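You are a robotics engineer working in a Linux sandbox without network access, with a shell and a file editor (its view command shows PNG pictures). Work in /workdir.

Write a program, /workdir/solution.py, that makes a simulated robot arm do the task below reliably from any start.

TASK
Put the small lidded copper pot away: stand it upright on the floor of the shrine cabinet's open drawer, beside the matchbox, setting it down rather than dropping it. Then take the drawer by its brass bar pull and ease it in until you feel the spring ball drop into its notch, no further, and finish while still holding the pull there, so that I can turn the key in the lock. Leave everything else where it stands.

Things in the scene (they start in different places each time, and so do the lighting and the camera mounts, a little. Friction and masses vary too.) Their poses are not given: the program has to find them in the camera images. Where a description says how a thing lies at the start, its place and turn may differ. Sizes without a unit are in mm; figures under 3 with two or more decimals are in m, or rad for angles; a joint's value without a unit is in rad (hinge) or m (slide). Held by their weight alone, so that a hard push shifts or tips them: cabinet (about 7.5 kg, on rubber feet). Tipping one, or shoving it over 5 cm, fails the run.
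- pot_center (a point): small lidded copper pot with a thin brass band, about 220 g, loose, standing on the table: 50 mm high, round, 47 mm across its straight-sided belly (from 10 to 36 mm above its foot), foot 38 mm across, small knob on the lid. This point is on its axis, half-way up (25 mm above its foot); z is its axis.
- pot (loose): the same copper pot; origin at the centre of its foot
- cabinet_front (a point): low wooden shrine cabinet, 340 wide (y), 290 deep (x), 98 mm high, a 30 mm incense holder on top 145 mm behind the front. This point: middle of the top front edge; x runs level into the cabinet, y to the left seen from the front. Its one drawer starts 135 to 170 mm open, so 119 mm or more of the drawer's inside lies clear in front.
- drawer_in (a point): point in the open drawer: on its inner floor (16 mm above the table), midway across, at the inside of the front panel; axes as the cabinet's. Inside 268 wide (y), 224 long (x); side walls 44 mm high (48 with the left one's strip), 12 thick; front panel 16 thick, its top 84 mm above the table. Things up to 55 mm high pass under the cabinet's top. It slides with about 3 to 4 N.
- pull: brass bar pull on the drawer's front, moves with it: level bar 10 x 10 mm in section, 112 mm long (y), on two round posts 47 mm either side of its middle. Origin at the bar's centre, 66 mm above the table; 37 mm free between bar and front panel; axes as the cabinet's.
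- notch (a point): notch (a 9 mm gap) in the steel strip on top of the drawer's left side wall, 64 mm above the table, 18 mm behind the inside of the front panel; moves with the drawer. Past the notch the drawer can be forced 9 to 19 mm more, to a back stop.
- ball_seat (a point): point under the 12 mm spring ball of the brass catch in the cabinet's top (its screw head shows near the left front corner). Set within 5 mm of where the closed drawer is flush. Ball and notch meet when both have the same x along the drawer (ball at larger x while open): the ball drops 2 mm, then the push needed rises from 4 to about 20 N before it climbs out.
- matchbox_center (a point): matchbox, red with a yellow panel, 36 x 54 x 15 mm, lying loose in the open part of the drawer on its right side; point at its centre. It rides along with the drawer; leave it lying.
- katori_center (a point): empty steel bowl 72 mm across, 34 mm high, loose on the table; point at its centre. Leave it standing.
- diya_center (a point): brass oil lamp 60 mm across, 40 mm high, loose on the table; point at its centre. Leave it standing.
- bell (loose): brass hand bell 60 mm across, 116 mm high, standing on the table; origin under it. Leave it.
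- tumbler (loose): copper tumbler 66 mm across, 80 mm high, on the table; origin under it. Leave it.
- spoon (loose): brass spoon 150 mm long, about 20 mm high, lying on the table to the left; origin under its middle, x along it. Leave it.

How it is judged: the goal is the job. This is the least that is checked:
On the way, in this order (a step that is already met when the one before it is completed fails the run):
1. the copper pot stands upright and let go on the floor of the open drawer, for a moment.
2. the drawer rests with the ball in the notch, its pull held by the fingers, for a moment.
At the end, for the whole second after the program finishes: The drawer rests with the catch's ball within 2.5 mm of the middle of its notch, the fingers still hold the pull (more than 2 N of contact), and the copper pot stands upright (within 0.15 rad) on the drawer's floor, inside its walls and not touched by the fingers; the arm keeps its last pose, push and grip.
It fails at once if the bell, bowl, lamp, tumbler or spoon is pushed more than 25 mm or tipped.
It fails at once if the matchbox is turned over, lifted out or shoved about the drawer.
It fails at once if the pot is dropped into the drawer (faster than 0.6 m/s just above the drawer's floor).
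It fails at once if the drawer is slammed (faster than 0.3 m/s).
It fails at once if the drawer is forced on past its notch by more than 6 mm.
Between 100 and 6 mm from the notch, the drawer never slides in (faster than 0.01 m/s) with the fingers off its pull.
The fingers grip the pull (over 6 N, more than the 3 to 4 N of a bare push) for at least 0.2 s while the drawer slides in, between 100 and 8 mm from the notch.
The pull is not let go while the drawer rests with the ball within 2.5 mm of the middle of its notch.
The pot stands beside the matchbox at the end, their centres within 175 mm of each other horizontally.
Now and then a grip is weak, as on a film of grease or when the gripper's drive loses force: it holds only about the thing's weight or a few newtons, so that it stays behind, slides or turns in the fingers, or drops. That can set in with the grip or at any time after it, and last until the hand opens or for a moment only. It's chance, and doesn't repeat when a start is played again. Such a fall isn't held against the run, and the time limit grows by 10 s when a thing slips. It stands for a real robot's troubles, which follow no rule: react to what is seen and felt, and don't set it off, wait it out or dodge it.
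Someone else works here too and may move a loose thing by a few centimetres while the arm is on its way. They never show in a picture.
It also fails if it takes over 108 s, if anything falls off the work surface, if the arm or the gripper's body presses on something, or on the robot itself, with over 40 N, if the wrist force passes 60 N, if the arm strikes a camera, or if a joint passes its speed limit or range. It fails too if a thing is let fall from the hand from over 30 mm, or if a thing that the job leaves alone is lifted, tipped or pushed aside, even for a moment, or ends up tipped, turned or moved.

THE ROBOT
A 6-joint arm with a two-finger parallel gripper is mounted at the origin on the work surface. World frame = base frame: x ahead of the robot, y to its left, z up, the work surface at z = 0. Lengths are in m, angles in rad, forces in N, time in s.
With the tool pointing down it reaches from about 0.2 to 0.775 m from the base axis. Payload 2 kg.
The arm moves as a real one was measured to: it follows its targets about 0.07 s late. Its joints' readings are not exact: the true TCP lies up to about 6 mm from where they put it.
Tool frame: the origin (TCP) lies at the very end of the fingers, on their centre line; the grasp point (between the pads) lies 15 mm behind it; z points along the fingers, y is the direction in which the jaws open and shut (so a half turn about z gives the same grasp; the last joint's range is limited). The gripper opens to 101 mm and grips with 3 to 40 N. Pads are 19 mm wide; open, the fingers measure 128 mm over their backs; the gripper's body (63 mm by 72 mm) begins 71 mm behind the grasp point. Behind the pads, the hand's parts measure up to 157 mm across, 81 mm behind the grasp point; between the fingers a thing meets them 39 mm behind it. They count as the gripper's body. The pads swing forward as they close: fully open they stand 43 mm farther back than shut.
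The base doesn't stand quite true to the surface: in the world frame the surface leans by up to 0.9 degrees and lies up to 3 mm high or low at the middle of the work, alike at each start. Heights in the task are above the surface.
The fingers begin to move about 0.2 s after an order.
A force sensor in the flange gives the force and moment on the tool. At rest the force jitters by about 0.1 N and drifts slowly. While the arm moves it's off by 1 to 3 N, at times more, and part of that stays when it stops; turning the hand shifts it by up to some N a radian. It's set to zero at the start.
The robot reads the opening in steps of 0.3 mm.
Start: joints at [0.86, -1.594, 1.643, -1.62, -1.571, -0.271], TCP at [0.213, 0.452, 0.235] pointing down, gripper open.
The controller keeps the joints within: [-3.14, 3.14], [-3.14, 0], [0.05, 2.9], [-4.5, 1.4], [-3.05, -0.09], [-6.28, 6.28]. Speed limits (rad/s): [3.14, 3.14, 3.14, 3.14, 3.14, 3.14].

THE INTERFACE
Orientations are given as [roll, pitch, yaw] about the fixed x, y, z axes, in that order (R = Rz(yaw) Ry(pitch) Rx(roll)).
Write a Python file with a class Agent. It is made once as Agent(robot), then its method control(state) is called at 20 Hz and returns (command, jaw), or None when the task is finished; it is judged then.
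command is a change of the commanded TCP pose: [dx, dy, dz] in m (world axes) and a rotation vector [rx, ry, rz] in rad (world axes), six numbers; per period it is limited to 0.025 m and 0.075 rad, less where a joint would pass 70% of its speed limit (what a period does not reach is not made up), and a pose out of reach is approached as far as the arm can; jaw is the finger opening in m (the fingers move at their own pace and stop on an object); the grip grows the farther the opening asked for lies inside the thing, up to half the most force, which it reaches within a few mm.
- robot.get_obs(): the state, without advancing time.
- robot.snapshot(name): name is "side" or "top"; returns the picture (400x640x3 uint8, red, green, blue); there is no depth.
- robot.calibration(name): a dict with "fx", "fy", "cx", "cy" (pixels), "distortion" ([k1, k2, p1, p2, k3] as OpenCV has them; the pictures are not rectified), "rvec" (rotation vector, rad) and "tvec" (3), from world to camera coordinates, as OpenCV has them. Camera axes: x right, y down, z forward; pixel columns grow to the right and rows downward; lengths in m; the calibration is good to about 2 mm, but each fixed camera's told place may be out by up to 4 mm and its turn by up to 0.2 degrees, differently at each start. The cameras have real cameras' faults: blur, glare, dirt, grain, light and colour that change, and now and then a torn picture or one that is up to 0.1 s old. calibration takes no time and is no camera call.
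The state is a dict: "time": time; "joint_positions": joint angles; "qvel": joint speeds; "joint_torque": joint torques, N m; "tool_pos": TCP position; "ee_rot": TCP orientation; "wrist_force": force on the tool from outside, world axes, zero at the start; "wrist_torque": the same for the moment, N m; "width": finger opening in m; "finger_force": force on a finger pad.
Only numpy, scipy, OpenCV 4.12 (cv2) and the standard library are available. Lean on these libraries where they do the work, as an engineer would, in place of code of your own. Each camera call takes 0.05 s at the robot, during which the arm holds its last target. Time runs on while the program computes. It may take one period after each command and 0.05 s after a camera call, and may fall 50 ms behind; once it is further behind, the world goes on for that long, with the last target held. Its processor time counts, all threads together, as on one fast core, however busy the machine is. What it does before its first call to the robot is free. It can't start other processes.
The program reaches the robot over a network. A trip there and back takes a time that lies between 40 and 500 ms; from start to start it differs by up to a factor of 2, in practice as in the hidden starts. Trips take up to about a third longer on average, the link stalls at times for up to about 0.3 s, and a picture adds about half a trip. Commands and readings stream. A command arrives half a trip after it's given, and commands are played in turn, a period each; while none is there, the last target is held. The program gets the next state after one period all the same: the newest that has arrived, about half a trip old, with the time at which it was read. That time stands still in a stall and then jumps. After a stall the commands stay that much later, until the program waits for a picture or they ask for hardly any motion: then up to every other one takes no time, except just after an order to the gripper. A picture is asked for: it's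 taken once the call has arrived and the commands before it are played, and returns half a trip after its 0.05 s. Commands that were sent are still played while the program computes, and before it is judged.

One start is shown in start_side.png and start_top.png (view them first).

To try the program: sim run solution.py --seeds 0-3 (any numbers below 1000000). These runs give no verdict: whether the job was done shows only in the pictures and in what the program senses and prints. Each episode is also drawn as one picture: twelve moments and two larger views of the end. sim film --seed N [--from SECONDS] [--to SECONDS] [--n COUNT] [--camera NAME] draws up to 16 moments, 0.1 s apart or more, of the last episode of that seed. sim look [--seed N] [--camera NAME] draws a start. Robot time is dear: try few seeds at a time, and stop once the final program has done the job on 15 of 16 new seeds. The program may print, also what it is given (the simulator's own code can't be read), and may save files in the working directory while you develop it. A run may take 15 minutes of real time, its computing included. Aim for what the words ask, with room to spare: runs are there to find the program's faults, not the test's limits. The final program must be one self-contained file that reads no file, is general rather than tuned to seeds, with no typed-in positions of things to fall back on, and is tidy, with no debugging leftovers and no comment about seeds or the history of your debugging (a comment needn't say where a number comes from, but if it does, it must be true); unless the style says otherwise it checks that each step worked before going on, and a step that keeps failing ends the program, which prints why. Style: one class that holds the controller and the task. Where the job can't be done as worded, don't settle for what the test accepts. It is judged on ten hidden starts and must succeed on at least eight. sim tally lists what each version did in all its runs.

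```bash
cd /workdir; ls -la; sim --help; nproc; python3 -c "import cv2, scipy; print(cv2.__version__, scipy.__version__)"
```

View /workdir/start_side.png

View /workdir/start_top.png

```text
total 688
drwxr-xr-x  3 agent agent   4096 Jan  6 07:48 .
drwxr-xr-x 23 root  root    4096 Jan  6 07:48 ..
drwxr-xr-x  2 agent agent   4096 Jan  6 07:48 pics
-rw-r--r--  1 agent agent 344522 Jan  1  1970 start_side.png
-rw-r--r--  1 agent agent 340397 Jan  1  1970 start_top.png
usage: sim [-h] {run,look,film,tally} ...

positional arguments:
  {run,look,film,tally}

options:
  -h, --help            show this help message and exit
4
4.12.0 1.16.1
```

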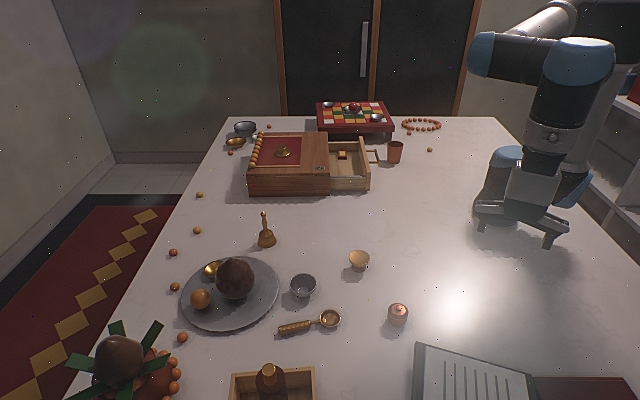

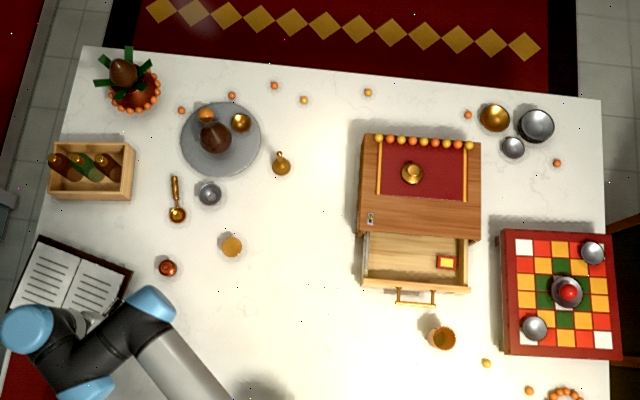

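```bash
cd /workdir; for c in run look film tally; do sim $c --help; done; ls pics; sim look --seed 1; sim look --seed 2 --camera top; ls pics
```

```text
usage: sim run [-h] [--seeds SEEDS] [--film] program

positional arguments:
  program

options:
  -h, --help     show this help message and exit
  --seeds SEEDS
  --film
usage: sim look [-h] [--seed SEED] [--camera CAMERA]

options:
  -h, --help       show this help message and exit
  --seed SEED
  --camera CAMERA
usage: sim film [-h] [--seed SEED] [--from START] [--to STOP] [--n N]
                [--camera CAMERA]

options:
  -h, --help       show this help message and exit
  --seed SEED
  --from START
  --to STOP
  --n N
  --camera CAMERA
usage: sim tally [-h] [program]

positional arguments:
  program

options:
  -h, --help  show this help message and exit
picture: /workdir/pics/look_1.png
picture: /workdir/pics/look_2.png
look_1.png
look_2.png
```

View /workdir/pics/look_1.png

View /workdir/pics/look_2.png

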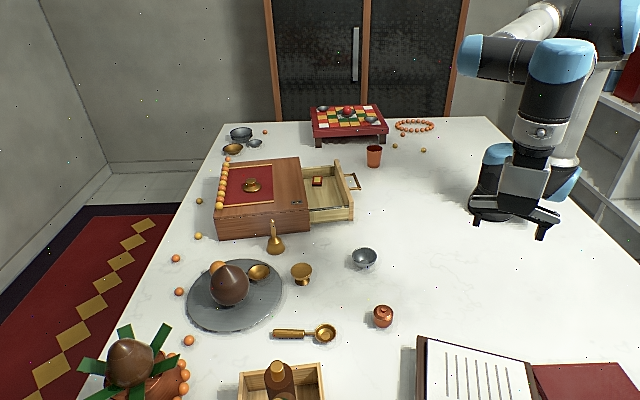

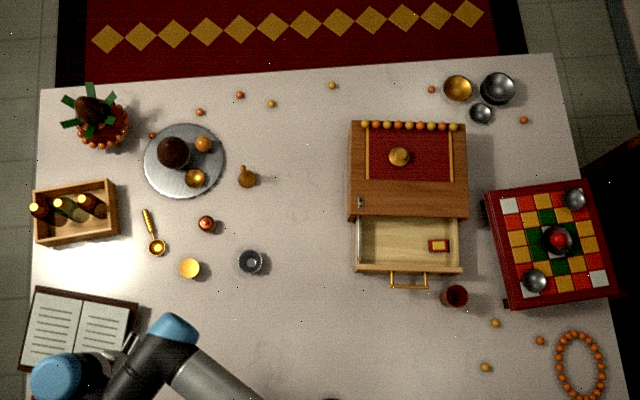

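```bash
cd /workdir; mkdir -p data; cat > cap.py <<'E'
import numpy as np, cv2, pickle, time, glob
class Agent:
    def __init__(s, robot):
        s.r=robot
    def control(s, st):
        d={'cal':{n:s.r.calibration(n) for n in('top','side')},'st':st,'top':[],'side':[]}
        for i in range(3):
            for n in('top','side'):
                d[n].append(s.r.snapshot(n)); 
        print(st['time'], s.r.get_obs()['time'])
        k=len(glob.glob('/workdir/data/c*.pkl'))
        import os
        pickle.dump(d,open('/workdir/data/c_%d_%d.pkl'%(time.time()*1000,os.getpid()),'wb'))
        if k==0: print(st,d['cal'])
        return None
E
time sim run cap.py --seeds 0-11; ls data pics
```

```text
seed 0: ran (4.14 s)
  peaks (forces smoothed over 0.04 s; joint_speed as a share of its limit): {'wrist_N': 0.03, 'joint_speed': 0.0}
  printed:
    0.0 2.7
seed 1: ran (4.28 s)
  peaks (forces smoothed over 0.04 s; joint_speed as a share of its limit): {'wrist_N': 0.03, 'joint_speed': 0.0}
  printed:
    0.0 2.8417
    {'time': 0.0, 'joint_positions': array([ 0.859704, -1.5939  ,  1.6434  , -1.620312, -1.5708  , -0.271296]), 'qvel': array([-0.00063574,  0.000392  , -0.00232004,  0.00017998,  0.00210602,
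            0.00177887]), 'joint_torque': array([ 4.06715517e-01, -2.17213236e+01, -2.25082450e+01, -2.39944778e+00,
            2.53108467e-02,  3.97550846e-03]), 'tool_pos': array([0.21286757, 0.45242082, 0.23499507]), 'ee_rot': array([ 3.14158491e+00, -1.41156018e-05,  1.13100000e+00]), 'wrist_force': array([0., 0., 0.]), 'wrist_torque': array([0.01124229, 0.00749443, 0.00423622]), 'finger_force': 0.0, 'width': 0.100804} {'top': {'fx': 471.7, 'fy': 471.7, 'cx': 305.7, 'cy': 223.39999999999998, 'distortion': array([-0.0166,  0.    ,  0.    ,  0.    ,  0.    ]), 'rvec': array([ 2.04879733, -2.12662306,  0.25526601]), 'tvec': array([0.05653312, 0.56165997, 1.28916095])}, 'side': {'fx': 359.50000000000006, 'fy': 359.11111111111114, 'cx': 327.5388888888889, 'cy': 200.0, 'distortion': array([-5.457e-02,  6.415e-02,  2.800e-04, -1.000e-05, -2.073e-02]), 'rvec': array([-0.0635913 , -2.76591351,  1.45188231]), 'tvec': array([0.56071081, 0.02442548, 1.23419226])}}
seed 2: ran (4.46 s)
  peaks (forces smoothed over 0.04 s; joint_speed as a share of its limit): {'wrist_N': 0.03, 'joint_speed': 0.0}
  printed:
    0.0 2.9833
seed 3: ran (4.34 s)
  peaks (forces smoothed over 0.04 s; joint_speed as a share of its limit): {'wrist_N': 0.03, 'joint_speed': 0.0}
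  printed:
    0.0 2.9
seed 4: ran (4.22 s)
  peaks (forces smoothed over 0.04 s; joint_speed as a share of its limit): {'wrist_N': 0.03, 'joint_speed': 0.0}
  printed:
    0.0 2.7667
seed 5: ran (4.18 s)
  peaks (forces smoothed over 0.04 s; joint_speed as a share of its limit): {'wrist_N': 0.03, 'joint_speed': 0.0}
  printed:
    0.0 2.75
seed 6: ran (3.55 s)
  peaks (forces smoothed over 0.04 s; joint_speed as a share of its limit): {'wrist_N': 0.03, 'joint_speed': 0.0}
  printed:
    0.0 2.15
seed 7: ran (4.06 s)
  peaks (forces smoothed over 0.04 s; joint_speed as a share of its limit): {'wrist_N': 0.03, 'joint_speed': 0.0}
  printed:
    0.0 2.6
seed 8: ran (4.5 s)
  peaks (forces smoothed over 0.04 s; joint_speed as a share of its limit): {'wrist_N': 0.03, 'joint_speed': 0.0}
  printed:
    0.0 3.05
seed 9: ran (3.93 s)
  peaks (forces smoothed over 0.04 s; joint_speed as a share of its limit): {'wrist_N': 0.03, 'joint_speed': 0.0}
  printed:
    0.0 2.5
seed 10: ran (4.73 s)
  peaks (forces smoothed over 0.04 s; joint_speed as a share of its limit): {'wrist_N': 0.03, 'joint_speed': 0.0}
  printed:
    0.0 3.2583
seed 11: ran (3.48 s)
  peaks (forces smoothed over 0.04 s; joint_speed as a share of its limit): {'wrist_N': 0.03, 'joint_speed': 0.0}
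  printed:
    0.0 2.075
12 run
data:
c_1799221912481_1008.pkl
c_1799221912681_1007.pkl
c_1799221914143_1002.pkl
c_1799221914617_1006.pkl
c_1799221921904_2193.pkl
c_1799221923299_2223.pkl
c_1799221924182_2226.pkl
c_1799221925121_2229.pkl
c_1799221931557_3361.pkl
c_1799221932277_3543.pkl
c_1799221934224_3623.pkl
c_1799221934234_3595.pkl

pics:
look_1.png
look_2.png

real	0m32.074s
user	0m0.033s
sys	0m0.012s
```

```bash
cd /workdir; cat > lib.py <<'E'
import numpy as np, cv2, pickle, glob
def load(): return [pickle.load(open(f,'rb')) for f in sorted(glob.glob('/workdir/data/c_*.pkl'))]
def proj(c,P):
    K=np.array([[c['fx'],0,c['cx']],[0,c['fy'],c['cy']],[0,0,1]])
    P=np.asarray(P,float)
    return cv2.projectPoints(P.reshape(-1,3),c['rvec'],c['tvec'],K,c['distortion'])[0].reshape(P.shape[:-1]+(2,))
def ortho(img,c,z,x0,x1,y0,y1,res):
    xs=np.arange(x1,x0,-res); ys=np.arange(y1,y0,-res)
    X,Y=np.meshgrid(xs,ys,indexing='ij')
    uv=proj(c,np.stack([X,Y,X*0+z],-1)).astype(np.float32)
    return cv2.remap(img,uv[...,0],uv[...,1],cv2.INTER_CUBIC)
def save(n,im): cv2.imwrite('/workdir/pics/'+n,im[...,::-1])
def grid(ims,n):
    ims=list(ims)
    while len(ims)%n: ims.append(ims[0]*0)
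    return np.vstack([np.hstack(ims[i:i+n]) for i in range(0,len(ims),n)])
E
python3 -c "
from lib import *
D=load()
for d in D:
  for n in('top','side'):
    c=d['cal'][n];R=cv2.Rodrigues(c['rvec'])[0];print(n,(-R.T@c['tvec']).round(3),R[2].round(2),c['fx'],end=' ')
  print()
save('a.png',grid([d['top'][0] for d in D],3))
save('b.png',grid([d['side'][0] for d in D],3))
"
```

View /workdir/pics/a.png

View /workdir/pics/b.png

```text
top [0.231 0.036 1.388] [ 0.24 -0.   -0.97] 471.7 side [0.564 0.986 0.74 ] [-0.   -0.82 -0.57] 359.50000000000006 
top [0.24  0.054 1.391] [ 0.24 -0.02 -0.97] 471.7 side [0.559 0.989 0.762] [ 0.01 -0.82 -0.57] 359.50000000000006 
top [0.246 0.026 1.365] [ 0.24 -0.   -0.97] 471.7 side [0.564 0.972 0.726] [-0.   -0.83 -0.56] 359.50000000000006 
top [0.253 0.037 1.393] [ 0.22  0.01 -0.98] 471.7 side [0.544 0.994 0.726] [ 0.   -0.84 -0.54] 359.50000000000006 
top [0.231 0.023 1.392] [ 0.25  0.01 -0.97] 471.7 side [0.579 0.96  0.755] [-0.03 -0.82 -0.57] 359.50000000000006 
top [0.24  0.049 1.379] [ 0.24 -0.02 -0.97] 471.7 side [0.548 0.983 0.744] [ 0.01 -0.83 -0.55] 359.50000000000006 
top [0.268 0.022 1.381] [ 0.22 -0.   -0.97] 471.7 side [0.565 0.97  0.738] [-0.02 -0.83 -0.55] 359.50000000000006 
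top [0.228 0.028 1.371] [ 0.25  0.01 -0.97] 471.7 side [0.546 0.966 0.745] [ 0.   -0.81 -0.59] 359.50000000000006 
top [0.262 0.046 1.383] [ 0.22 -0.02 -0.97] 471.7 side [0.579 0.974 0.764] [-0.02 -0.82 -0.57] 359.50000000000006 
top [0.239 0.035 1.392] [ 0.25 -0.   -0.97] 471.7 side [0.578 0.988 0.75 ] [-0.   -0.82 -0.57] 359.50000000000006 
top [0.237 0.029 1.398] [ 0.24  0.01 -0.97] 471.7 side [0.57  0.97  0.767] [-0.03 -0.8  -0.59] 359.50000000000006 
top [0.266 0.028 1.398] [ 0.2  -0.01 -0.98] 471.7 side [0.581 0.989 0.764] [-0.01 -0.82 -0.57] 359.50000000000006
```

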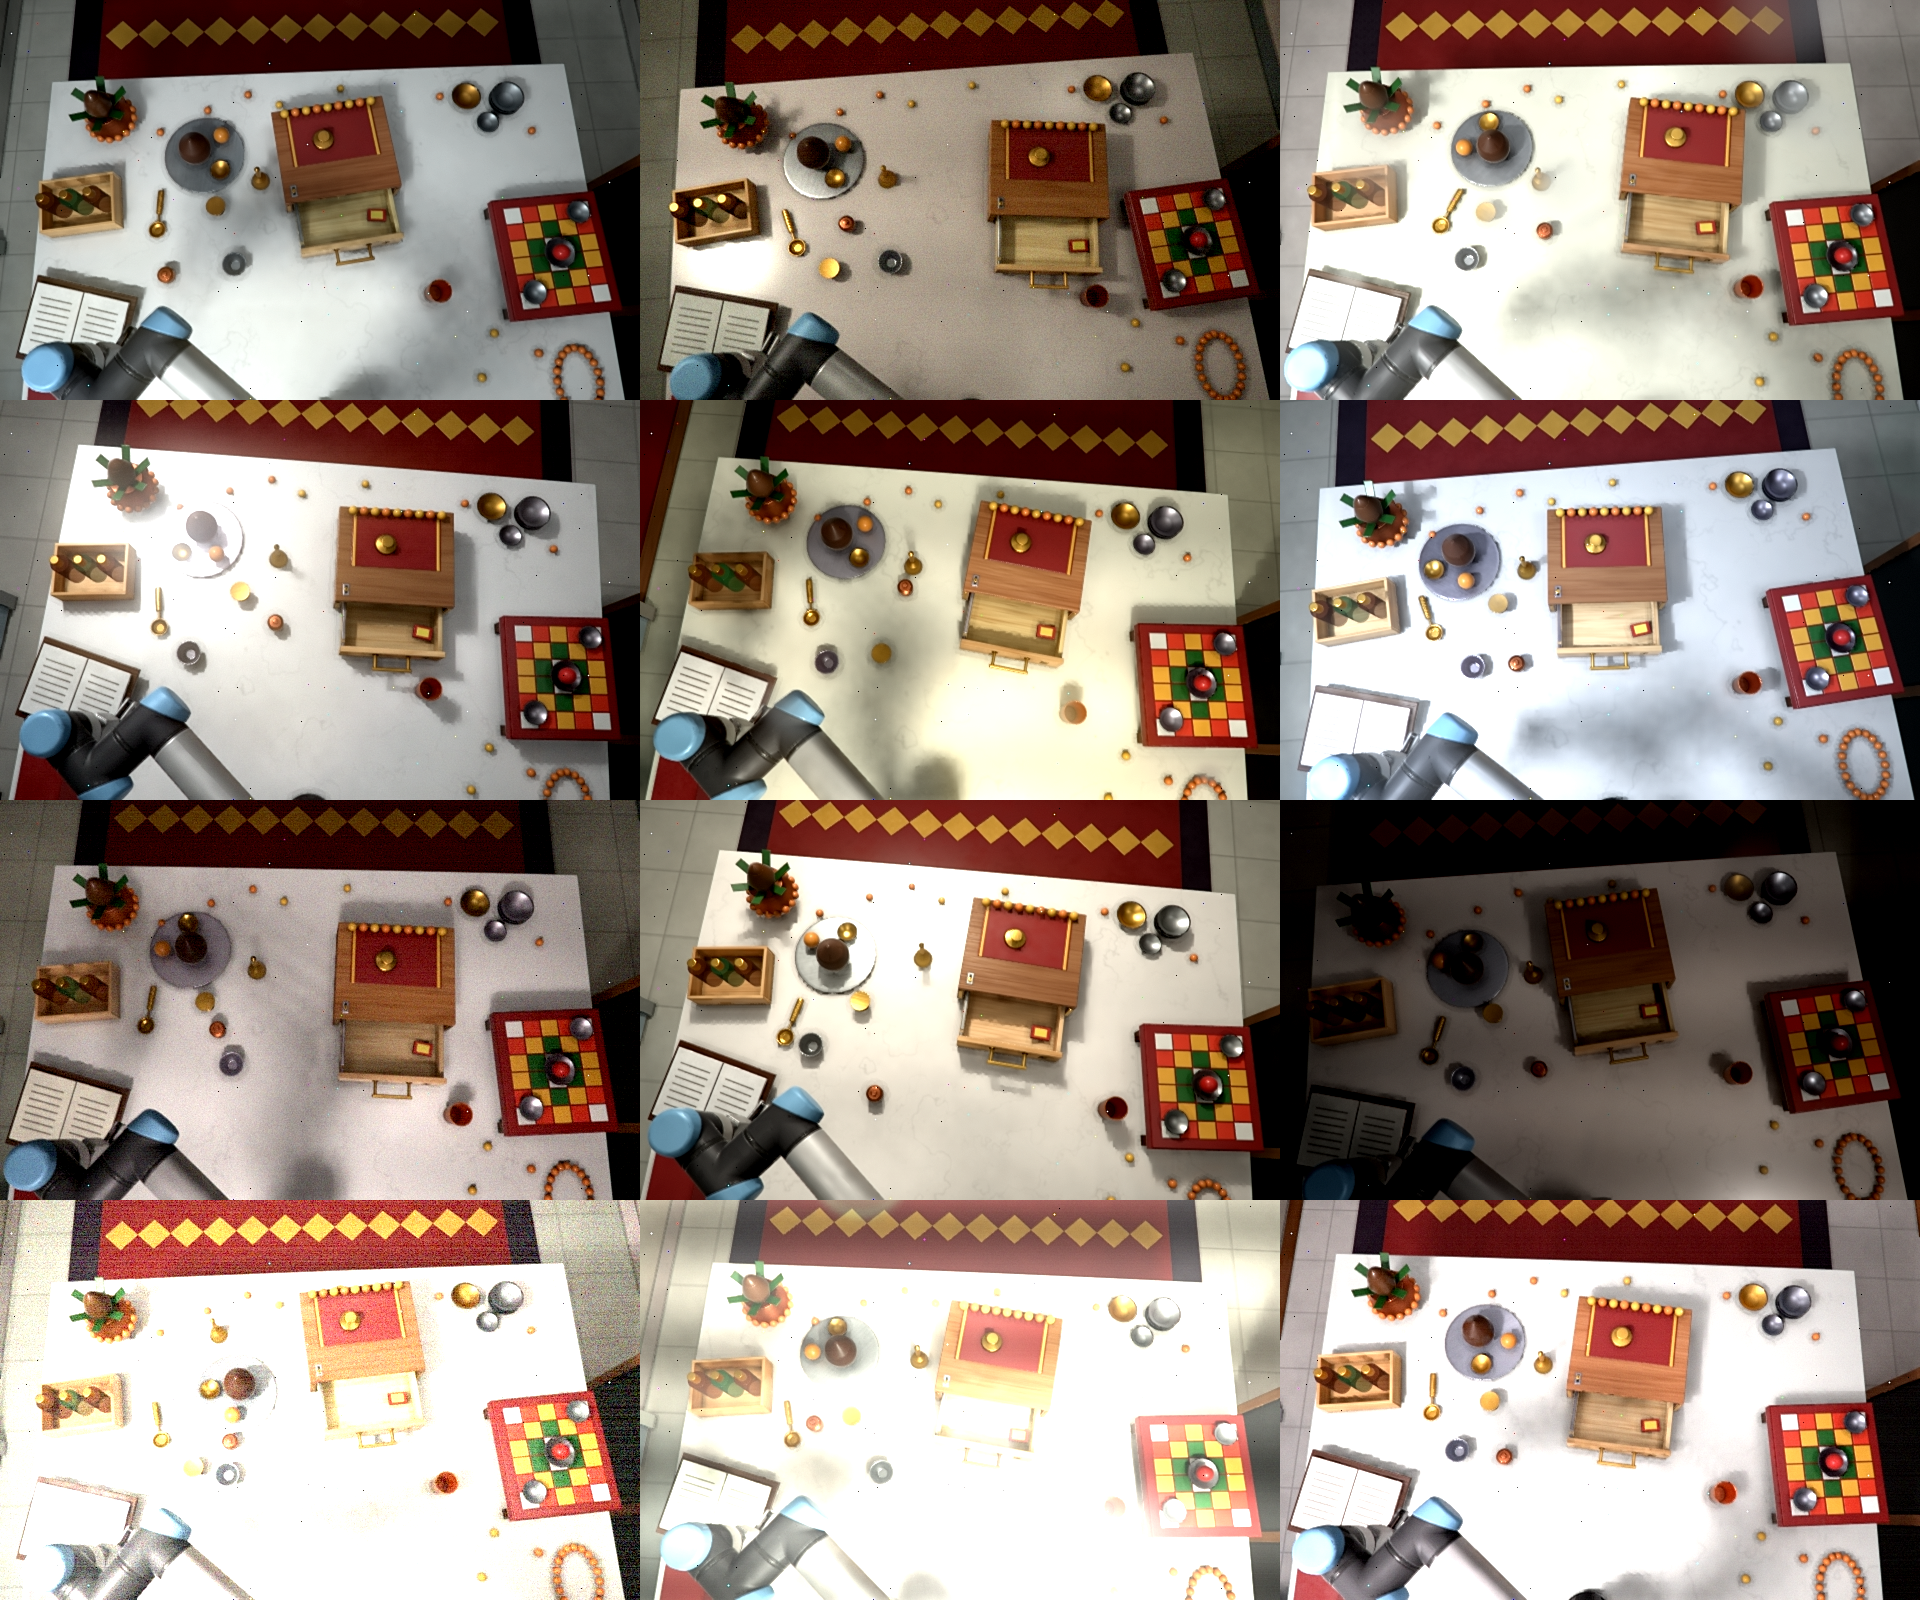

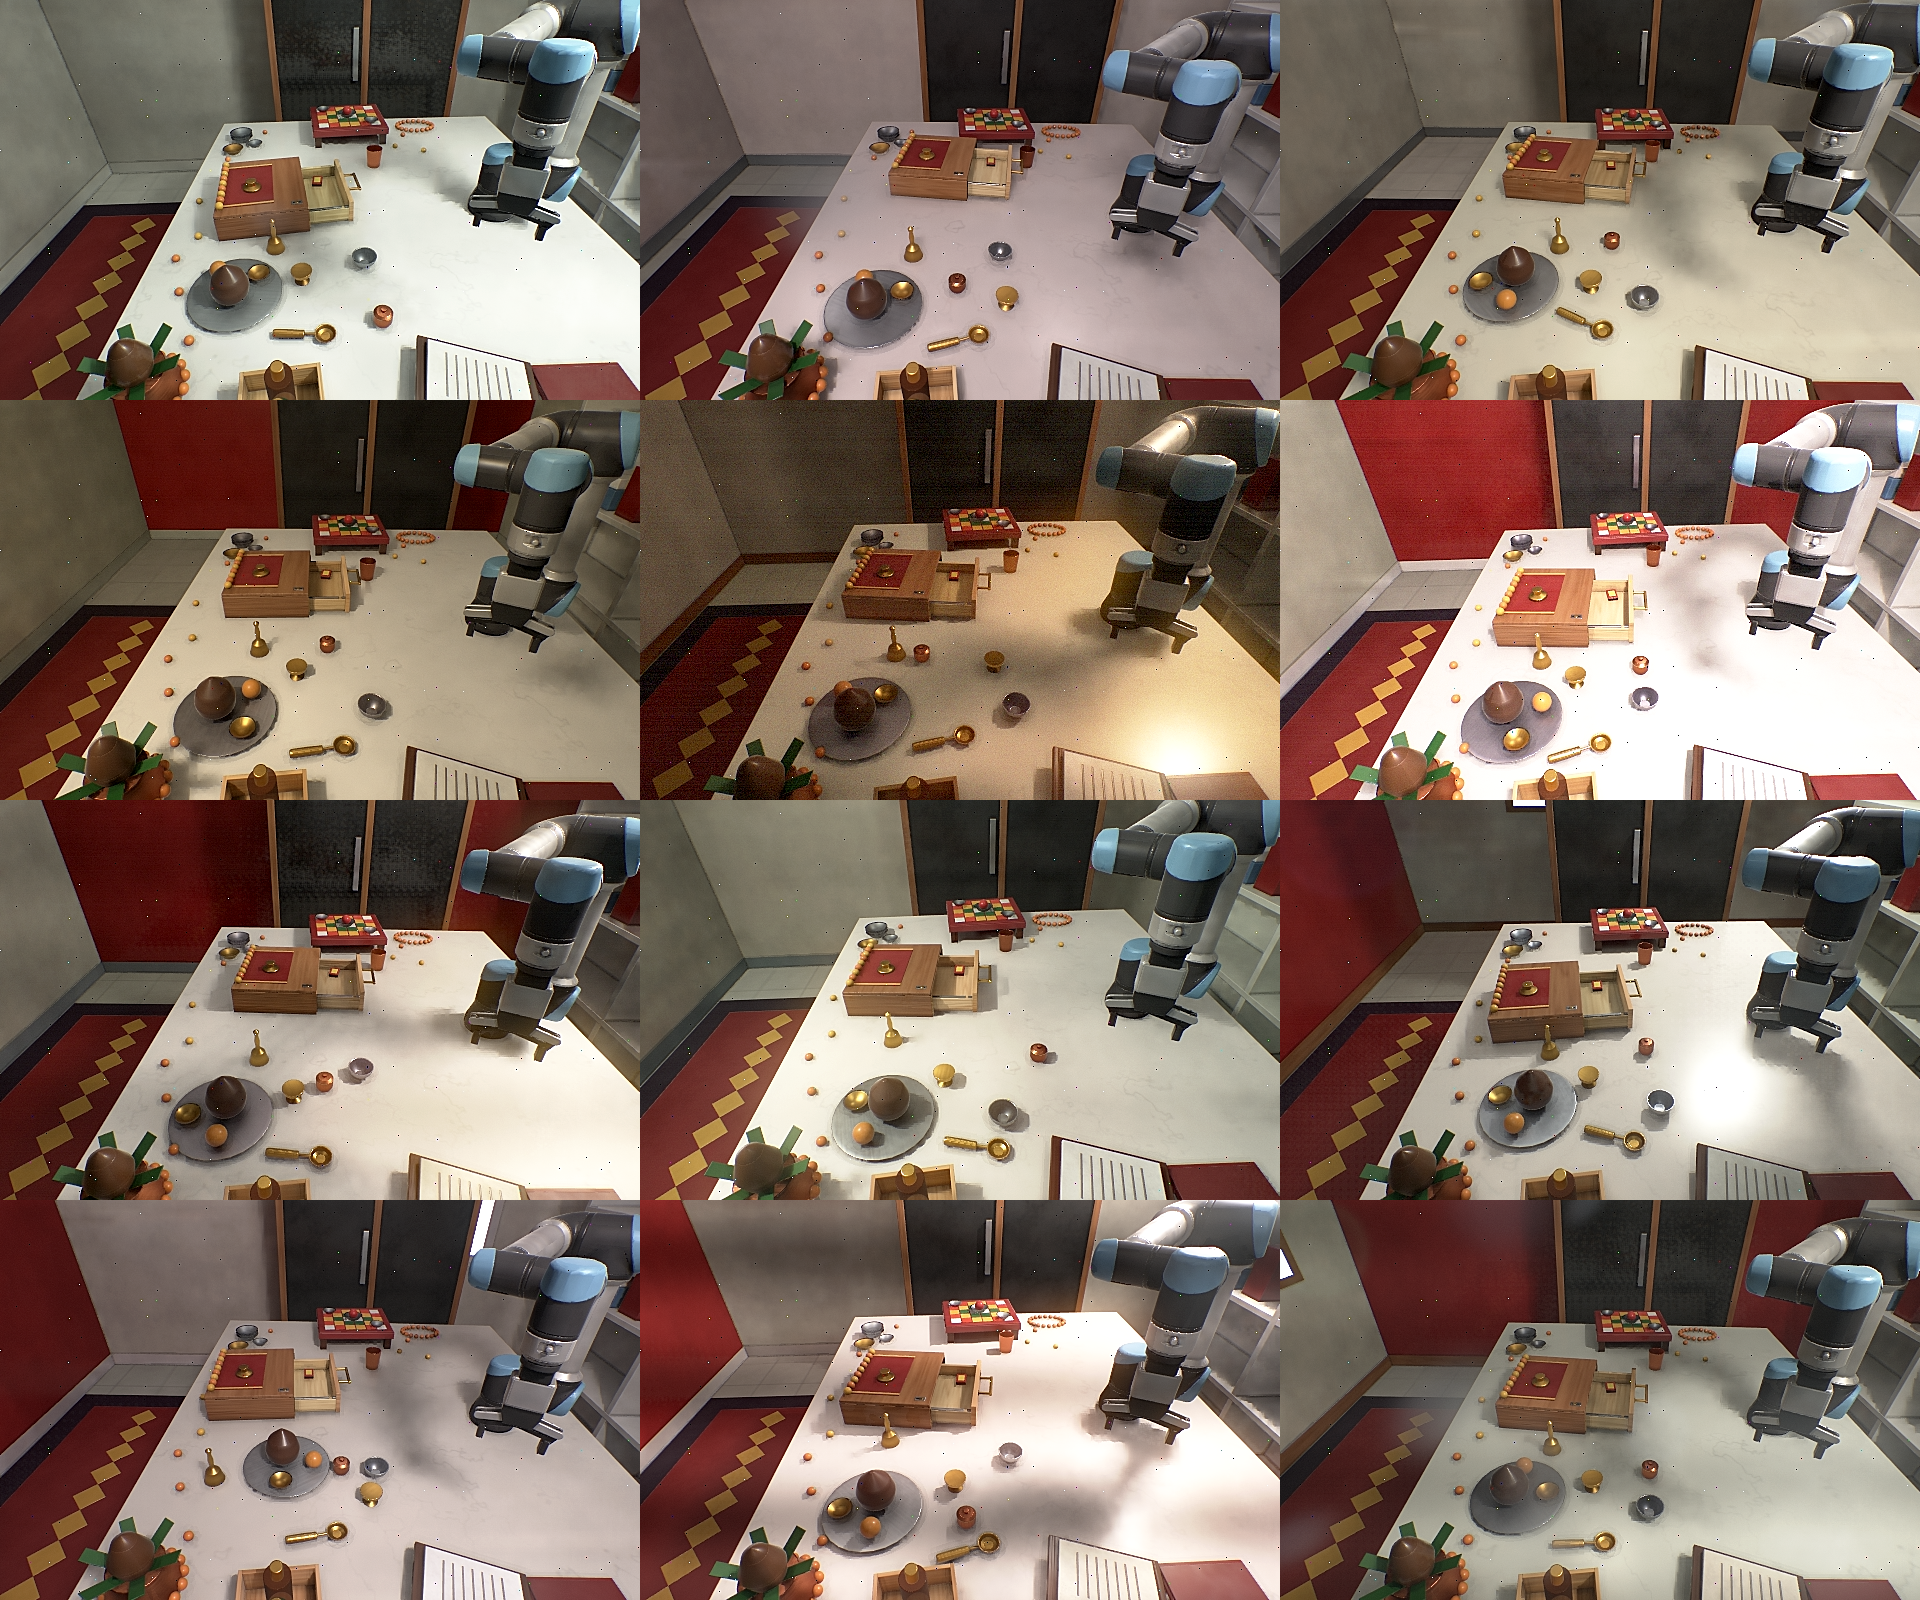

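```bash
cd /workdir; python3 -c "
from lib import *
D=load()
med=lambda l:np.median(np.array(l),0).astype(np.uint8)
save('a.png',grid([ortho(med(d['top']),d['cal']['top'],.098,.33,.95,-.42,.2,.00125) for d in D],4))
save('b.png',grid([ortho(med(d['side']),d['cal']['side'],.098,.33,.95,-.42,.2,.00125) for d in D],4))
save('c.png',grid([cv2.resize(D[9]['top'][i][60:300,120:470],None,fx=2,fy=2) for i in range(3)]+[cv2.resize(D[10]['top'][i][60:300,120:470],None,fx=2,fy=2) for i in range(3)]+[cv2.resize(D[8]['top'][i][60:300,120:470],None,fx=2,fy=2) for i in range(3)],3))
"
```

View /workdir/pics/a.png

View /workdir/pics/b.png

View /workdir/pics/c.png

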